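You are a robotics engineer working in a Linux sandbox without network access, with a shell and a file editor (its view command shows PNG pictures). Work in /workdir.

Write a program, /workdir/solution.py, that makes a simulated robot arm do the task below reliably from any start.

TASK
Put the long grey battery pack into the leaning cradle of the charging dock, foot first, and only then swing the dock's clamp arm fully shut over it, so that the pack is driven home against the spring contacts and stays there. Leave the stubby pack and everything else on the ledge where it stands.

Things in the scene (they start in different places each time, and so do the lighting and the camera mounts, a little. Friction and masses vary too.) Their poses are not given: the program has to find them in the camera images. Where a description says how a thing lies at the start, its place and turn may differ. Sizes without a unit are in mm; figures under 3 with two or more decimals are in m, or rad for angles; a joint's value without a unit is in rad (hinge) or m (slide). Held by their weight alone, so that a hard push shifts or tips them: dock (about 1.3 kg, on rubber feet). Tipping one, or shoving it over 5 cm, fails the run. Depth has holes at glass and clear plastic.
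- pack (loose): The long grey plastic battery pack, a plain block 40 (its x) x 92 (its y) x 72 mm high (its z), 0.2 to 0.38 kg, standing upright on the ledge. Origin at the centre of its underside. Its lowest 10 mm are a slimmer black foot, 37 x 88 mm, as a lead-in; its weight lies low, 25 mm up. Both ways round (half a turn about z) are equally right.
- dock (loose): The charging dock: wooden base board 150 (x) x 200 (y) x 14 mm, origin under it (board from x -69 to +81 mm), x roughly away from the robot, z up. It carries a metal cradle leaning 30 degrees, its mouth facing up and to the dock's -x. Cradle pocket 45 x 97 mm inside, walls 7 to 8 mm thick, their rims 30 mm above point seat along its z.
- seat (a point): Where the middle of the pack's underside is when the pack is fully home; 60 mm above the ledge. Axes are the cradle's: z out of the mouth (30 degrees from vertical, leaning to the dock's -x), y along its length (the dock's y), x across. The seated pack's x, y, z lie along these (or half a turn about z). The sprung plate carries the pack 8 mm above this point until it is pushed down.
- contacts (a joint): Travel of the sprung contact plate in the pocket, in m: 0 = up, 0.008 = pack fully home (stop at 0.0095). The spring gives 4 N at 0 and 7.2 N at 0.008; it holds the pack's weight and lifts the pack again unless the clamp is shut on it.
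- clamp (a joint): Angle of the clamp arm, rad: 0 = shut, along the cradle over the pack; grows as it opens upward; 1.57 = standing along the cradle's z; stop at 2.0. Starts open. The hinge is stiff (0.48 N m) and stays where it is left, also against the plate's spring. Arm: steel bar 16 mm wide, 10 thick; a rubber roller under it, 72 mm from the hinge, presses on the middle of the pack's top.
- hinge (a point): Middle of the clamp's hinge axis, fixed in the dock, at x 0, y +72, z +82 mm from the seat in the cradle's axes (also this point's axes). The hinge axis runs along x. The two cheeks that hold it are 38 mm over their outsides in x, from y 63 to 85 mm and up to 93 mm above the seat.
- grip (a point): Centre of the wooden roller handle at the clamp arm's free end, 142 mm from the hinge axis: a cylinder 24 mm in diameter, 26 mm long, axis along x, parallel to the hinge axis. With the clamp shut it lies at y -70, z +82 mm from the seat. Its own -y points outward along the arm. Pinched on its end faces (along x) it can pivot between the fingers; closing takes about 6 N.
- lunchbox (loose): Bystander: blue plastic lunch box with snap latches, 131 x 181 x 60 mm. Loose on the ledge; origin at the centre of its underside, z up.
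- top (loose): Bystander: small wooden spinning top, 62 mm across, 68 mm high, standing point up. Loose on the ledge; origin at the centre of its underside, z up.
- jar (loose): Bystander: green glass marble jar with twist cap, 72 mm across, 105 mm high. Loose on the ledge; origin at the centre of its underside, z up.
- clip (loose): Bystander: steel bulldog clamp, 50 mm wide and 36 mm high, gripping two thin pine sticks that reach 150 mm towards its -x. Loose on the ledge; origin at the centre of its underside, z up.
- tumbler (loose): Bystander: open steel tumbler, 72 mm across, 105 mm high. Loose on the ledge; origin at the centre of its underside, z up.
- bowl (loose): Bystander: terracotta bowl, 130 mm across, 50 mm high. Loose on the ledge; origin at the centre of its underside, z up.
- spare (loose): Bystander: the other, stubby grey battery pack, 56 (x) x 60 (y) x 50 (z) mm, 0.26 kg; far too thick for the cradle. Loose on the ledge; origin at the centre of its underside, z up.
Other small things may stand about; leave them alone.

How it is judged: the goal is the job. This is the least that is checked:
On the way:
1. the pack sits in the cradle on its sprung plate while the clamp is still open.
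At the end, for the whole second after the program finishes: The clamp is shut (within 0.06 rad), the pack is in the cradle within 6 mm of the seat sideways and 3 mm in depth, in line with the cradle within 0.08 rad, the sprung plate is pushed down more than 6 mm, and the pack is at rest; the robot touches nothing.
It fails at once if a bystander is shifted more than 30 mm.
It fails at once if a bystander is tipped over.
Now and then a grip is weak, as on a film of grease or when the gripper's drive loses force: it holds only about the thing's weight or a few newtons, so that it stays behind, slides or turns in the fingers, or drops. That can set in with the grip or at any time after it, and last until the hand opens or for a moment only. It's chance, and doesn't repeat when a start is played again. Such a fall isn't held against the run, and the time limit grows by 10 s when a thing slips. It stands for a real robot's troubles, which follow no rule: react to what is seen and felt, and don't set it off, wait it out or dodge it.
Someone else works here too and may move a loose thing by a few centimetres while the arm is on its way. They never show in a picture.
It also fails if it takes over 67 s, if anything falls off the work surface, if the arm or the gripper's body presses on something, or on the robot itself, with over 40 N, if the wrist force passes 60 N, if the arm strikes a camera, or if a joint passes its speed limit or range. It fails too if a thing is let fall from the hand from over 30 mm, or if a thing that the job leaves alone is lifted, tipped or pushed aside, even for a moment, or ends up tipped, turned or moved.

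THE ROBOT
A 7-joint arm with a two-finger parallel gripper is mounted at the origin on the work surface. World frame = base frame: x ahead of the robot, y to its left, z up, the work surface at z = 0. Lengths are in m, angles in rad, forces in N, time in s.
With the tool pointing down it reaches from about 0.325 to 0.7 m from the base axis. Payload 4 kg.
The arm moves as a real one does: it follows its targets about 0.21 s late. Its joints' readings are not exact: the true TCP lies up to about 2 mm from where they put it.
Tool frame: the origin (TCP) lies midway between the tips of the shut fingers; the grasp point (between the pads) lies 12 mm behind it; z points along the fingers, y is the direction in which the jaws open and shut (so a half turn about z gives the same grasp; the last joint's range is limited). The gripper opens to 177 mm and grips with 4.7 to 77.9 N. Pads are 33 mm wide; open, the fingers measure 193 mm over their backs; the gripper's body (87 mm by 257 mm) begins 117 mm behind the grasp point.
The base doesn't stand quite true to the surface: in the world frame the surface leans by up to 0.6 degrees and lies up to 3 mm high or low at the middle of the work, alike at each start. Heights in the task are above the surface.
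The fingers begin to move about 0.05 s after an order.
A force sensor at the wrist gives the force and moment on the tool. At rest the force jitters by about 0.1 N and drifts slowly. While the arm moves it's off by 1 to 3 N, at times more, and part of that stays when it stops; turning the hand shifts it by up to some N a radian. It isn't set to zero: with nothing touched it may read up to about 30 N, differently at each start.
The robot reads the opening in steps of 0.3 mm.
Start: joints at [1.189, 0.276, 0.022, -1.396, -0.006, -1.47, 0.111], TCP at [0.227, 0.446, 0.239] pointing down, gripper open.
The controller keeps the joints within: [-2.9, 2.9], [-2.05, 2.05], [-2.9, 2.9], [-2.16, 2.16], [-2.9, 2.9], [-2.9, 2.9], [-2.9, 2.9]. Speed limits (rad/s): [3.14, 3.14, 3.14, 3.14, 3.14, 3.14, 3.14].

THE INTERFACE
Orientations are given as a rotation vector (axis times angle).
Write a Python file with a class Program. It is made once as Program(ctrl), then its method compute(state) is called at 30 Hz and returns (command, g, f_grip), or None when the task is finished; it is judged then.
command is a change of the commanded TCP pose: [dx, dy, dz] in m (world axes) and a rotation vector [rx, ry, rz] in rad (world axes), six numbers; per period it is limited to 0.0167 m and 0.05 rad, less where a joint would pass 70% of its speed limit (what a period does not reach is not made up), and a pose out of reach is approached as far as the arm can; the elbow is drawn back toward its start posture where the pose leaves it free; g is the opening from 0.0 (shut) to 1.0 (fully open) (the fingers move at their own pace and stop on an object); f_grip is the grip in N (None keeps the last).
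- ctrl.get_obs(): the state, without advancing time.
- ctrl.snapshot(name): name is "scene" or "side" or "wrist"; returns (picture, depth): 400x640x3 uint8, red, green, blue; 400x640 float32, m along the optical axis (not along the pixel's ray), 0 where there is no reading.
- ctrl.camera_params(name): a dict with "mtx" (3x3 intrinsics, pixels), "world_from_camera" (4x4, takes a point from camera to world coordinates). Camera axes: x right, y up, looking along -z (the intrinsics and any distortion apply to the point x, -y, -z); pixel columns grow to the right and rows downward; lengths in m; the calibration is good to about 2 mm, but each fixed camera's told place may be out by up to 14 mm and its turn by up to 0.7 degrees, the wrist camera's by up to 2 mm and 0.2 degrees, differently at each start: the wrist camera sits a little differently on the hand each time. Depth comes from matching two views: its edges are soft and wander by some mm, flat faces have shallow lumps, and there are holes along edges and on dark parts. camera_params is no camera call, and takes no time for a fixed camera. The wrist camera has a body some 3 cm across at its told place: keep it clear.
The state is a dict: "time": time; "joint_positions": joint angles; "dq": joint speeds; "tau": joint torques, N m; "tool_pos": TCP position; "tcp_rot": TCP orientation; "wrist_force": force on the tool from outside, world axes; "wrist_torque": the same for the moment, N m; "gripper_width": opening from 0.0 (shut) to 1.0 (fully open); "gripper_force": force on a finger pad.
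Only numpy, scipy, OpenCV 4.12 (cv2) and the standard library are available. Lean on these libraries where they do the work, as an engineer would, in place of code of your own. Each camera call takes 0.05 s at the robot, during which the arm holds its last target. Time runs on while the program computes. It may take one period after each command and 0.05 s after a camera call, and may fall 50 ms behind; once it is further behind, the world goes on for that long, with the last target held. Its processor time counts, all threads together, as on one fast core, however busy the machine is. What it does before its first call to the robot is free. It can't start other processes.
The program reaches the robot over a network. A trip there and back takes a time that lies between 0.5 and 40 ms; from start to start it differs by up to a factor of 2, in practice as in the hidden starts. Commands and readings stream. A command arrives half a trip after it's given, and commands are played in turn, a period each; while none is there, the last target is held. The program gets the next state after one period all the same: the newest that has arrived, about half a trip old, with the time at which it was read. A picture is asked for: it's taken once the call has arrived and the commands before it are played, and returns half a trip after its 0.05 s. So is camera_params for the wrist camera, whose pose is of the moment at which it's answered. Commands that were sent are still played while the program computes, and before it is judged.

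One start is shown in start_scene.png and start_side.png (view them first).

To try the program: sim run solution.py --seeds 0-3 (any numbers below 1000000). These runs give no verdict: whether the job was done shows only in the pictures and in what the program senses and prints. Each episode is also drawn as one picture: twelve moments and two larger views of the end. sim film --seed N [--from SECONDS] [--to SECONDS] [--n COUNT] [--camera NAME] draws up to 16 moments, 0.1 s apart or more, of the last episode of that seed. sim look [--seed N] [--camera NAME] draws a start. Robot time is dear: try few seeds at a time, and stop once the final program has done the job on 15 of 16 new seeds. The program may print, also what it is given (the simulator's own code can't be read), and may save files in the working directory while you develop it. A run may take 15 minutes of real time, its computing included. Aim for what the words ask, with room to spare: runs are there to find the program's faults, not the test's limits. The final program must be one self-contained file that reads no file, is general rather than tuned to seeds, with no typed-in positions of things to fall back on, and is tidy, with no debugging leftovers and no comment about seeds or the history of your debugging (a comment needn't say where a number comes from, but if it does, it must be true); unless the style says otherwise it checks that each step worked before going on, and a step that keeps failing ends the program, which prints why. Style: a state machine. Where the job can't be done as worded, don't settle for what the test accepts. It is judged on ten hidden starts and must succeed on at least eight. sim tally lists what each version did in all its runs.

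View /workdir/start_scene.png

View /workdir/start_side.png

```bash
cd /workdir; ls -la; sim --help; sim run --help; sim look --help; sim film --help; nproc; python3 -c "import scipy, numpy, cv2; print(scipy.__version__, numpy.__version__, cv2.__version__)"; python3 -c "import matplotlib"
```

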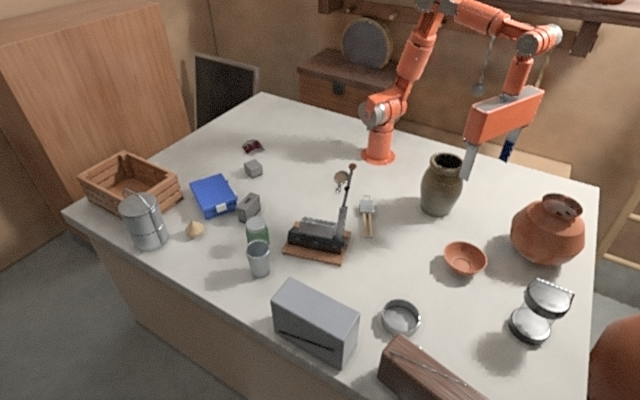

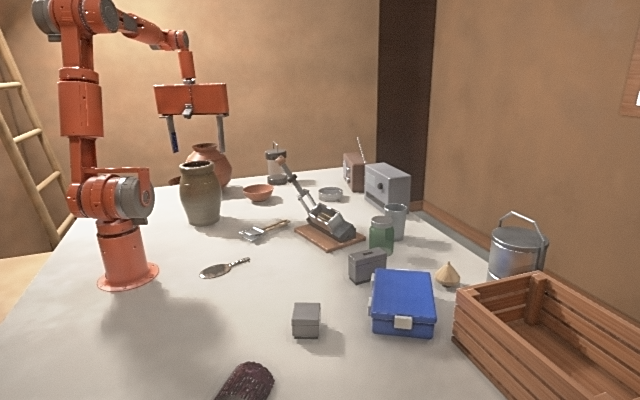

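```text
total 732
drwxr-xr-x  3 agent agent   4096 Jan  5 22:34 .
drwxr-xr-x 23 root  root    4096 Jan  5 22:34 ..
drwxr-xr-x  2 agent agent   4096 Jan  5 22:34 pics
-rw-r--r--  1 agent agent 379662 Jan  1  1970 start_scene.png
-rw-r--r--  1 agent agent 354883 Jan  1  1970 start_side.png
usage: sim [-h] {run,look,film,tally} ...

positional arguments:
  {run,look,film,tally}

options:
  -h, --help            show this help message and exit
usage: sim run [-h] [--seeds SEEDS] [--film] program

positional arguments:
  program

options:
  -h, --help     show this help message and exit
  --seeds SEEDS
  --film
usage: sim look [-h] [--seed SEED] [--camera CAMERA]

options:
  -h, --help       show this help message and exit
  --seed SEED
  --camera CAMERA
usage: sim film [-h] [--seed SEED] [--from START] [--to STOP] [--n N]
                [--camera CAMERA]

options:
  -h, --help       show this help message and exit
  --seed SEED
  --from START
  --to STOP
  --n N
  --camera CAMERA
4
1.16.1 2.3.5 4.12.0
Traceback (most recent call last):
  File "<string>", line 1, in <module>
    import matplotlib
ModuleNotFoundError: No module named 'matplotlib'
```

```bash
cd /workdir; for s in 1 2 3 4 5 6; do sim look --seed $s; done; sim look --seed 1 --camera wrist; ls pics; sim tally
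```

```text
picture: /workdir/pics/look_1.png
picture: /workdir/pics/look_2.png
picture: /workdir/pics/look_3.png
picture: /workdir/pics/look_4.png
picture: /workdir/pics/look_5.png
picture: /workdir/pics/look_6.png
picture: /workdir/pics/look_7.png
look_1.png
look_2.png
look_3.png
look_4.png
look_5.png
look_6.png
look_7.png
no runs yet
```

```bash
cd /workdir; python3 -c "
import cv2,numpy as np
im=[cv2.imread(f'pics/look_{i}.png') for i in range(1,7)]
print(im[0].shape)
cv2.imwrite('m.png',np.vstack([np.hstack(im[i:i+2]) for i in (0,2,4)]))"
```

View /workdir/m.png

View /workdir/pics/look_7.png

```text
(400, 640, 3)
```

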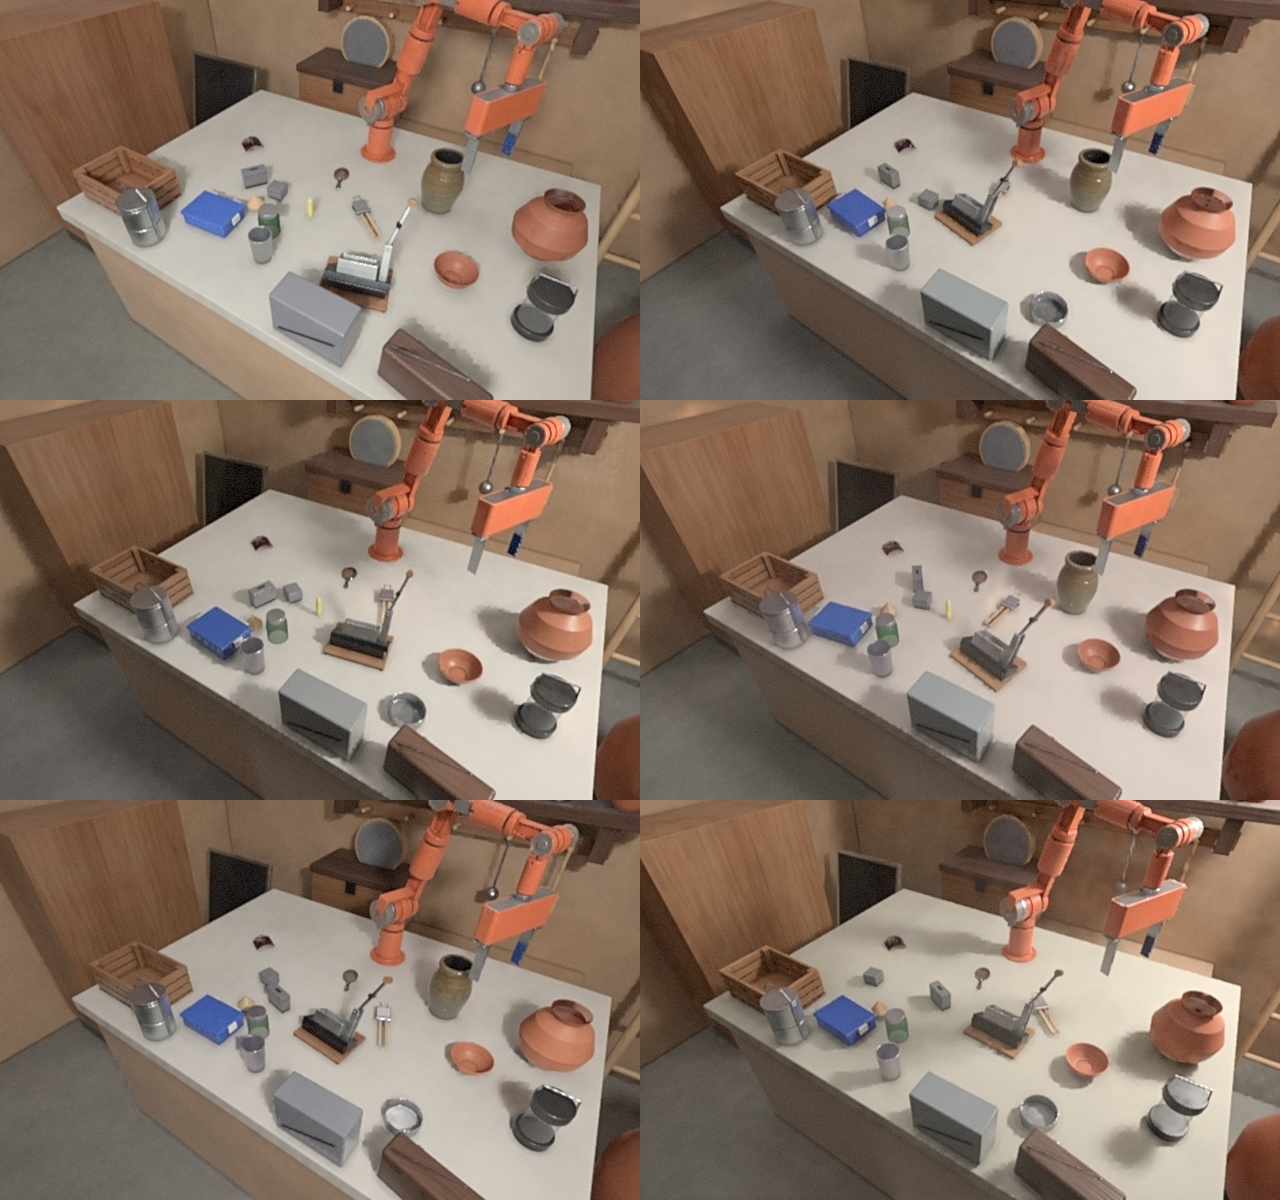

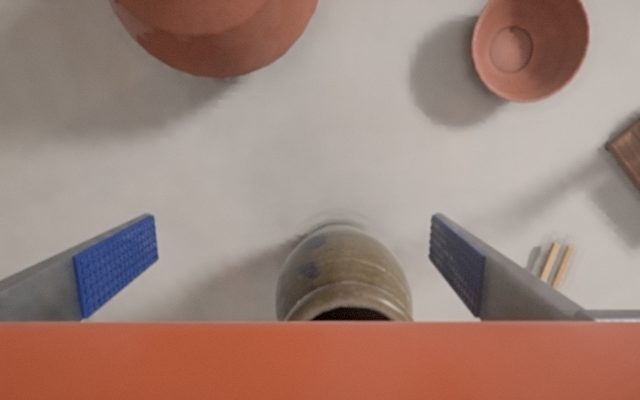

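```bash
cd /workdir; mkdir -p d; cat > probe.py <<'E'
import numpy as np, pickle, time, os
from scipy.spatial.transform import Rotation as R
np.set_printoptions(precision=4,suppress=True)
class Program:
    def __init__(s,c):
        s.c=c; s.g=s.run(); s.log={}
    def compute(s,st):
        s.st=st
        return next(s.g,None)
    def snap(s,n,k):
        im,d=s.c.snapshot(n); p=s.c.camera_params(n); s.log[k]=(im,d,p,s.c.get_obs())
        return p
    def go(s,p,r):
        p=np.array(p); dp=p-s.p; dr=(r*s.r.inv()).as_rotvec()
        n=int(max(np.linalg.norm(dp)/0.008,np.linalg.norm(dr)/0.025,10))
        u=np.linspace(0,1,n+1); u=3*u*u-2*u**3
        for k in np.diff(u): yield np.r_[dp*k,dr*k],1.0,20
        s.p,s.r=p,r
        for i in range(18):
            yield np.zeros(6),1.0,20
        print(s.st['time'],s.st['tool_pos']-p,s.st['joint_positions'],s.st['wrist_force'])
    def run(s):
        print(s.st)
        s.p=np.array(s.st['tool_pos']); s.r=R.from_rotvec(s.st['tcp_rot']); print(s.r.as_matrix())
        for n in ('scene','side','wrist'): p=s.snap(n,n); print(p)
        T=np.eye(4);T[:3,:3]=s.r.as_matrix();T[:3,3]=s.p
        print(np.linalg.inv(T)@p['world_from_camera'])
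        r0=s.r
        yield from s.go(s.p+[0,0,.11],r0)
        yield from s.go([.45,.05,.35],R.from_rotvec([0,0,-1.1])*r0)
        s.snap('wrist','w1')
        yield from s.go([.35,-.2,.3],R.from_rotvec([0,0,-1.6])*r0)
        s.snap('wrist','w2')
        pickle.dump(s.log,open(f'd/p{len(os.listdir("d"))}.pkl','wb'))
E
sim run probe.py --seeds 0-1; ls d
```

```text
seed 0: ran (6.83 s)
  peaks (forces smoothed over 0.04 s; joint_speed as a share of its limit): {'wrist_N': 1.71, 'joint_speed': 0.27}
  printed:
    {'time': 0.0, 'joint_positions': array([ 1.1907,  0.2757,  0.0261, -1.3963, -0.004 , -1.4689,  0.1113]), 'dq': array([-0.0042, -0.0016, -0.0037,  0.0007,  0.0008,  0.0051,  0.0011]), 'tau': array([ -0.2481, -28.3513,  -0.937 ,  15.4472,  -1.0241,   0.1076,
             0.0561]), 'tool_pos': array([0.224 , 0.4475, 0.2382]), 'tcp_rot': array([-2.6718, -1.6471,  0.002 ]), 'wrist_force': array([ 2.2338,  4.2692, -7.1494]), 'wrist_torque': array([ 0.096 , -0.1288, -0.0489]), 'gripper_force': 0.0, 'gripper_width': 0.9993348365276211}
    [[ 0.4492  0.8934 -0.0026]
     [ 0.8934 -0.4492  0.0018]
     [ 0.0004 -0.0032 -1.    ]]
    {'mtx': array([[375.224 ,   0.    , 318.5654],
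           [  0.    , 375.224 , 195.8038],
           [  0.    ,   0.    ,   1.    ]]), 'world_from_camera': array([[-0.5424, -0.5347,  0.648 ,  1.3342],
           [ 0.84  , -0.3566,  0.4089,  0.5217],
           [ 0.0124,  0.7661,  0.6426,  0.9398],
           [ 0.    ,  0.    ,  0.    ,  1.    ]])}
    {'mtx': array([[385.0365,   0.    , 320.7074],
           [  0.    , 385.0365, 198.5718],
           [  0.    ,   0.    ,   1.    ]]), 'world_from_camera': array([[ 0.9558,  0.0981, -0.2772,  0.2517],
           [-0.294 ,  0.3137, -0.9028, -1.024 ],
           [-0.0017,  0.9444,  0.3287,  0.5344],
           [ 0.    ,  0.    ,  0.    ,  1.    ]])}
    {'mtx': array([[355.7187,   0.    , 322.5214],
           [  0.    , 355.7187, 200.028 ],
           [  0.    ,   0.    ,   1.    ]]), 'world_from_camera': array([[ 0.8938,  0.4379,  0.0971,  0.2721],
           [-0.4485,  0.8739,  0.1873,  0.5024],
           [-0.0029, -0.211 ,  0.9775,  0.4622],
           [ 0.    ,  0.    ,  0.    ,  1.    ]])}
    [[ 0.0008  0.9774  0.2114  0.0708]
     [ 1.     -0.0007 -0.0005  0.0176]
     [-0.0003  0.2114 -0.9774 -0.2239]
     [ 0.      0.      0.      1.    ]]
    1.1917 [ 0.0025 -0.002   0.0003] [ 1.1633  0.2806  0.0636 -1.0935 -0.0176 -1.7678  0.1204] [ 2.0422  4.2403 -7.1865]
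    3.6917 [ 0.0039 -0.0011 -0.0004] [ 0.406   0.2353 -0.2488 -1.1696  0.0584 -1.7441  0.1738] [ 3.0476  3.5678 -7.5225]
    5.475 [ 0.0033 -0.0013 -0.0008] [-0.0823  0.1251 -0.3463 -1.4363  0.0428 -1.59    0.0736] [ 2.9592  3.0584 -7.1587]
seed 1: ran (6.83 s)
  peaks (forces smoothed over 0.04 s; joint_speed as a share of its limit): {'wrist_N': 1.71, 'joint_speed': 0.27}
  printed:
    {'time': 0.0, 'joint_positions': array([ 1.1907,  0.2757,  0.0261, -1.3963, -0.004 , -1.4688,  0.1113]), 'dq': array([-0.0037, -0.0004,  0.0025,  0.0035,  0.0012,  0.0027,  0.002 ]), 'tau': array([ -0.2414, -28.3011,  -0.9128,  15.5069,  -0.9794,   0.1269,
             0.0554]), 'tool_pos': array([0.224 , 0.4475, 0.2382]), 'tcp_rot': array([-2.6718, -1.6471,  0.002 ]), 'wrist_force': array([ 0.6291, -4.0871, -1.844 ]), 'wrist_torque': array([-0.0397,  0.0098, -0.0521]), 'gripper_force': 0.0, 'gripper_width': 0.9993348365276211}
    [[ 0.4492  0.8934 -0.0026]
     [ 0.8934 -0.4492  0.0018]
     [ 0.0004 -0.0032 -1.    ]]
    {'mtx': array([[375.224 ,   0.    , 318.5654],
           [  0.    , 375.224 , 195.8038],
           [  0.    ,   0.    ,   1.    ]]), 'world_from_camera': array([[-0.5218, -0.5399,  0.6605,  1.3401],
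           [ 0.8531, -0.3368,  0.3986,  0.5024],
           [ 0.0073,  0.7714,  0.6363,  0.8938],
           [ 0.    ,  0.    ,  0.    ,  1.    ]])}
    {'mtx': array([[385.0365,   0.    , 320.7074],
           [  0.    , 385.0365, 198.5718],
           [  0.    ,   0.    ,   1.    ]]), 'world_from_camera': array([[ 0.951 ,  0.1356, -0.2779,  0.2516],
           [-0.3075,  0.3197, -0.8963, -1.0104],
           [-0.0327,  0.9378,  0.3457,  0.5497],
           [ 0.    ,  0.    ,  0.    ,  1.    ]])}
    {'mtx': array([[355.7187,   0.    , 322.5214],
           [  0.    , 355.7187, 200.028 ],
           [  0.    ,   0.    ,   1.    ]]), 'world_from_camera': array([[ 0.8938,  0.4379,  0.0971,  0.2721],
           [-0.4485,  0.8739,  0.1873,  0.5024],
           [-0.0029, -0.211 ,  0.9775,  0.4622],
           [ 0.    ,  0.    ,  0.    ,  1.    ]])}
    [[ 0.0008  0.9774  0.2114  0.0708]
     [ 1.     -0.0007 -0.0005  0.0176]
     [-0.0003  0.2114 -0.9774 -0.2239]
     [ 0.      0.      0.      1.    ]]
    1.1917 [ 0.0025 -0.002   0.0003] [ 1.1632  0.2806  0.0636 -1.0935 -0.0176 -1.7678  0.1204] [ 0.3758 -4.0275 -2.0851]
    3.6917 [ 0.0039 -0.0011 -0.0004] [ 0.406   0.2353 -0.2488 -1.1696  0.0584 -1.7441  0.1738] [-0.1964 -4.1182 -2.2421]
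    5.4833 [ 0.0033 -0.0013 -0.0007] [-0.0823  0.1251 -0.3463 -1.4363  0.0428 -1.59    0.0736] [-0.4589 -3.5578 -1.9655]
seed 0 drawn, picture: /workdir/pics/film_2_0.png
seed 1 drawn, picture: /workdir/pics/film_2_1.png
2 run
p0.pkl
p1.pkl
```

```bash
cd /workdir; cat > viz.py <<'E'
import numpy as np, cv2, pickle
np.set_printoptions(precision=4,suppress=True)
def cloud(d,p):
    K=p['mtx'];T=p['world_from_camera']
    v,u=np.mgrid[:400,:640]
    P=np.stack([(u-K[0,2])/K[0,0]*d,-(v-K[1,2])/K[1,1]*d,-d],-1)
    return P@T[:3,:3].T+T[:3,3]
def col(z,ok,lo=-.01,hi=.2):
    c=cv2.applyColorMap(np.clip((z-lo)/(hi-lo)*255,0,255).astype(np.uint8),cv2.COLORMAP_TURBO); c[~ok]=0; return c
E
python3 -c "
from viz import *
L=pickle.load(open('d/p0.pkl','rb'))
rows=[]
for k in ('scene','side','w1','w2'):
    im,d,p,st=L[k]; P=cloud(d,p); print(p.keys())
    rows.append(np.hstack([im[...,::-1],col(P[...,2],d>0)]))
cv2.imwrite('m.png',np.vstack(rows))"
```

View /workdir/m.png

```text
dict_keys(['mtx', 'world_from_camera'])
dict_keys(['mtx', 'world_from_camera'])
dict_keys(['mtx', 'world_from_camera'])
dict_keys(['mtx', 'world_from_camera'])
```

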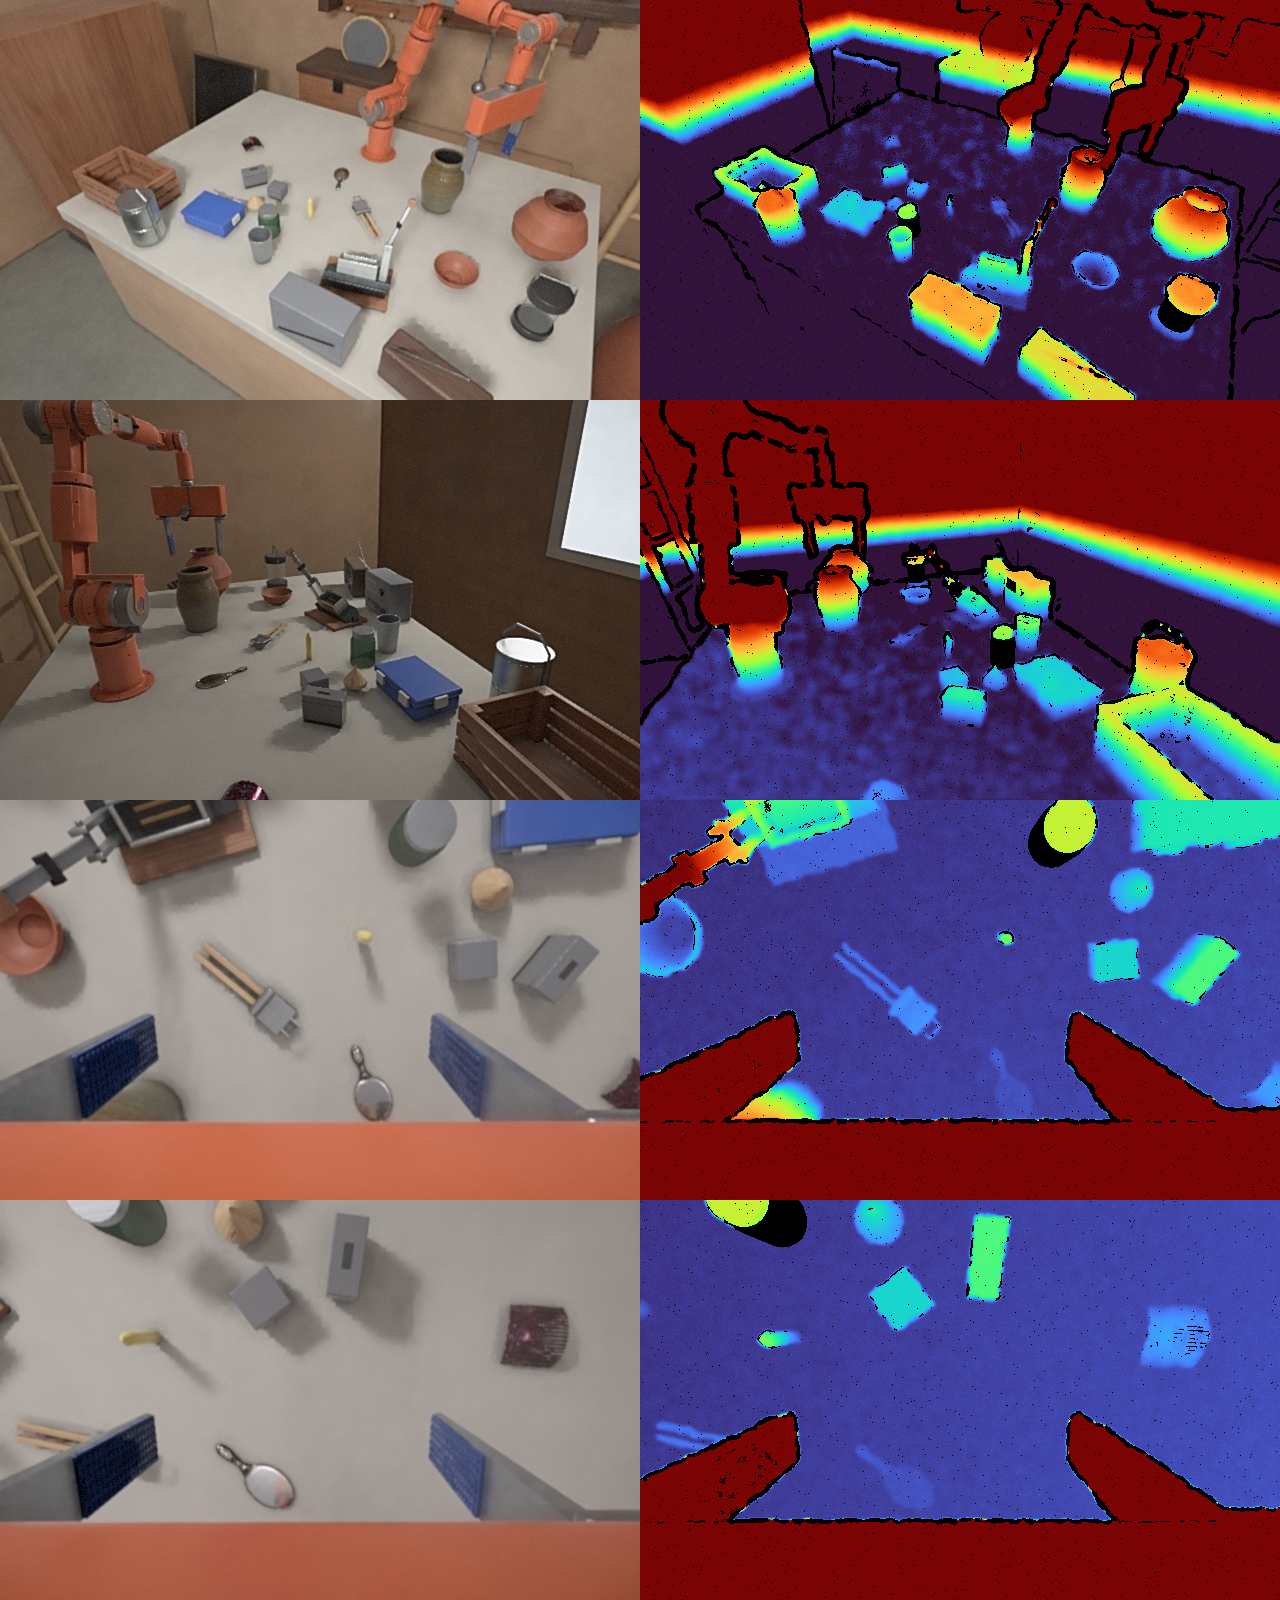

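```bash
cd /workdir; cat >> viz.py <<'E'
def ortho(P,C,x0,x1,y0,y1,res):
    o=np.argsort(P[:,2]);P=P[o];C=C[o]
    i=((x1-P[:,0])/res).astype(int); j=((y1-P[:,1])/res).astype(int)
    H,W=int(round((x1-x0)/res)),int(round((y1-y0)/res)); m=(P[:,0]<x1)&(P[:,1]<y1)&(i<H)&(j<W)
    out=np.zeros((H,W,3),np.uint8); out[i[m],j[m]]=C[m]; return out
E
python3 -c "
from viz import *
L=pickle.load(open('d/p0.pkl','rb'))
im,d,p,st=L['w1'];P=cloud(d,p);print(P[78,142],P[46,254],P[10,170])
for f in (0,1):
  L=pickle.load(open(f'd/p{f}.pkl','rb'))
  for k in L:
    im,d,p,st=L[k];P=cloud(d,p)[d>0];P=P[(abs(P[:,2])<.03)&(P[:,0]>.1)&(P[:,0]<.8)&(abs(P[:,1])<.7)]
    m=np.ones(len(P),bool);A=np.c_[P[:,:2]-[.5,0],m]
    for it in range(6):
        c=np.linalg.lstsq(A[m],P[m,2],rcond=None)[0];r=P[:,2]-A@c;m=abs(r)<2.5*r[m].std()
    print(k,c,r[m].std())
"
```

```text
[0.591  0.3024 0.0126] [0.6358 0.132  0.0144] [0.6698 0.2313 0.0649]
scene [-0.004  -0.0007 -0.0102] 0.003032250514836225
side [-0.0117 -0.0081 -0.0083] 0.002066679444946754
wrist [-0.0084 -0.0067  0.001 ] 0.0008704298070413602
w1 [-0.0069 -0.0051  0.0019] 0.00106276990594396
w2 [-0.0069 -0.0049  0.0018] 0.0009588076882366046
scene [-0.013   0.0009  0.0095] 0.0033813207942292854
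side [-0.0172 -0.0007 -0.001 ] 0.0020943172327657473
wrist [-0.0102 -0.0055 -0.0008] 0.0008705532940598918
w1 [-0.0064 -0.0029  0.0007] 0.0010685266863474996
w2 [-0.0054 -0.0032  0.0015] 0.0009612707180507263
```

```bash
cd /workdir; python3 - <<'E'
s=open('probe.py').read()
i=s.index("    def run(s)")
s=s[:i]+'''    def run(s):
        s.p=np.array(s.st['tool_pos']); s.r=R.from_rotvec(s.st['tcp_rot']); r0=s.r
        D=R.from_euler('z',14.8,degrees=True); o=np.array([.677,.246,.06])
        C=D*R.from_euler('y',-30,degrees=True); G=R.from_matrix([[0,-1,0],[-1,0,0],[0,0,-1]])
        yield from s.go(s.p+[0,0,.11],r0)
        yield from s.go([.5,.15,.35],C*G); s.snap('wrist','a')
        yield from s.go(o+C.apply([0,0,.2]),C*G); s.snap('wrist','b')
        yield from s.go(o+C.apply([0,0,.11]),C*G); s.snap('wrist','c')
        yield from s.go(o+D.apply([-.02,0,.15]),D*G); s.snap('wrist','d')
        C2=D*R.from_euler('y',-55,degrees=True)
        yield from s.go(o+C2.apply([0,0,.2]),C2*G); s.snap('wrist','e')
        yield from s.go(o+C.apply([-.04,0,.3]),C*G)
        yield from s.go(o+C.apply([-.06,0.03,.3]),C*R.from_euler('z',90,degrees=True)*G); s.snap('wrist','f')
        C3=C*R.from_euler('x',35,degrees=True)
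        yield from s.go(o+C3.apply([0,0.1,.25]),C3*G); s.snap('wrist','g')
        s.log['q']=s.Q
        pickle.dump(s.log,open(f'd/dock.pkl','wb'))
'''
s=s.replace("s.log={}","s.log={}; s.Q=[]").replace("s.st=st","s.st=st; s.Q.append(st)")
open('probe2.py','w').write(s)
E
sim run probe2.py --seeds 1; python3 -c "
from viz import *
L=pickle.load(open('d/dock.pkl','rb'))
rows=[]
for k in 'bcdefg':
    im,d,p,st=L[k]; P=cloud(d,p)
    rows.append(np.hstack([im[:330,:,::-1],col(P[...,2],d>0)[:330]]))
cv2.imwrite('m.png',np.vstack(rows))"
```

View /workdir/m.png

```text
seed 1: ran (18.52 s)
  peaks (forces smoothed over 0.04 s; joint_speed as a share of its limit): {'wrist_N': 2.32, 'joint_speed': 0.66}
  printed:
    1.0333 [ 0.0025 -0.002   0.0003] [ 1.1633  0.2806  0.0636 -1.0935 -0.0176 -1.7677  0.1204] [ 0.42   -4.0251 -1.7014]
    4.8667 [ 0.003  -0.0023  0.0001] [ 0.6459 -0.088  -0.1631 -1.655  -0.1417 -1.068   1.8335] [-0.5205 -3.3473 -2.247 ]
    6.1583 [ 0.0024 -0.0007  0.0007] [ 0.6198  0.17   -0.1086 -1.713  -0.1567 -0.7597  1.9191] [-0.4416 -3.2894 -2.4183]
    7.175 [ 0.003  -0.003   0.0004] [ 0.5827  0.3309 -0.109  -1.73   -0.1443 -0.5793  1.908 ] [-0.8802 -3.256  -2.3593]
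    8.5 [ 0.0014 -0.0014 -0.0025] [ 0.3681  0.7606  0.1614 -0.6974 -0.1159 -1.6689  1.7878] [-0.276  -3.188  -1.8333]
    10.4167 [ 0.0281  0.0015 -0.0052] [ 1.4566  0.323  -0.9435 -2.1497 -0.2497 -0.0577  2.2101] [-0.7022 -3.1404 -2.6011]
    11.6417 [ 0.0329  0.0016 -0.0227] [ 0.9917  0.2004 -0.5388 -1.5359  0.0022 -1.0387  1.8094] [-0.6542 -3.5477 -2.2286]
    14.3083 [ 0.0328  0.0012 -0.0214] [ 0.9376  0.0395 -0.1926 -1.813  -0.4377 -0.9071  0.7376] [-0.0966 -3.9919 -1.8521]
    17.1583 [ 0.0331  0.0016 -0.0224] [-0.0592  0.4124 -0.0397 -1.289   0.7167 -1.3775  0.9111] [-0.509  -3.5646 -1.9003]
seed 1 drawn, picture: /workdir/pics/film_3_1.png
1 run
```

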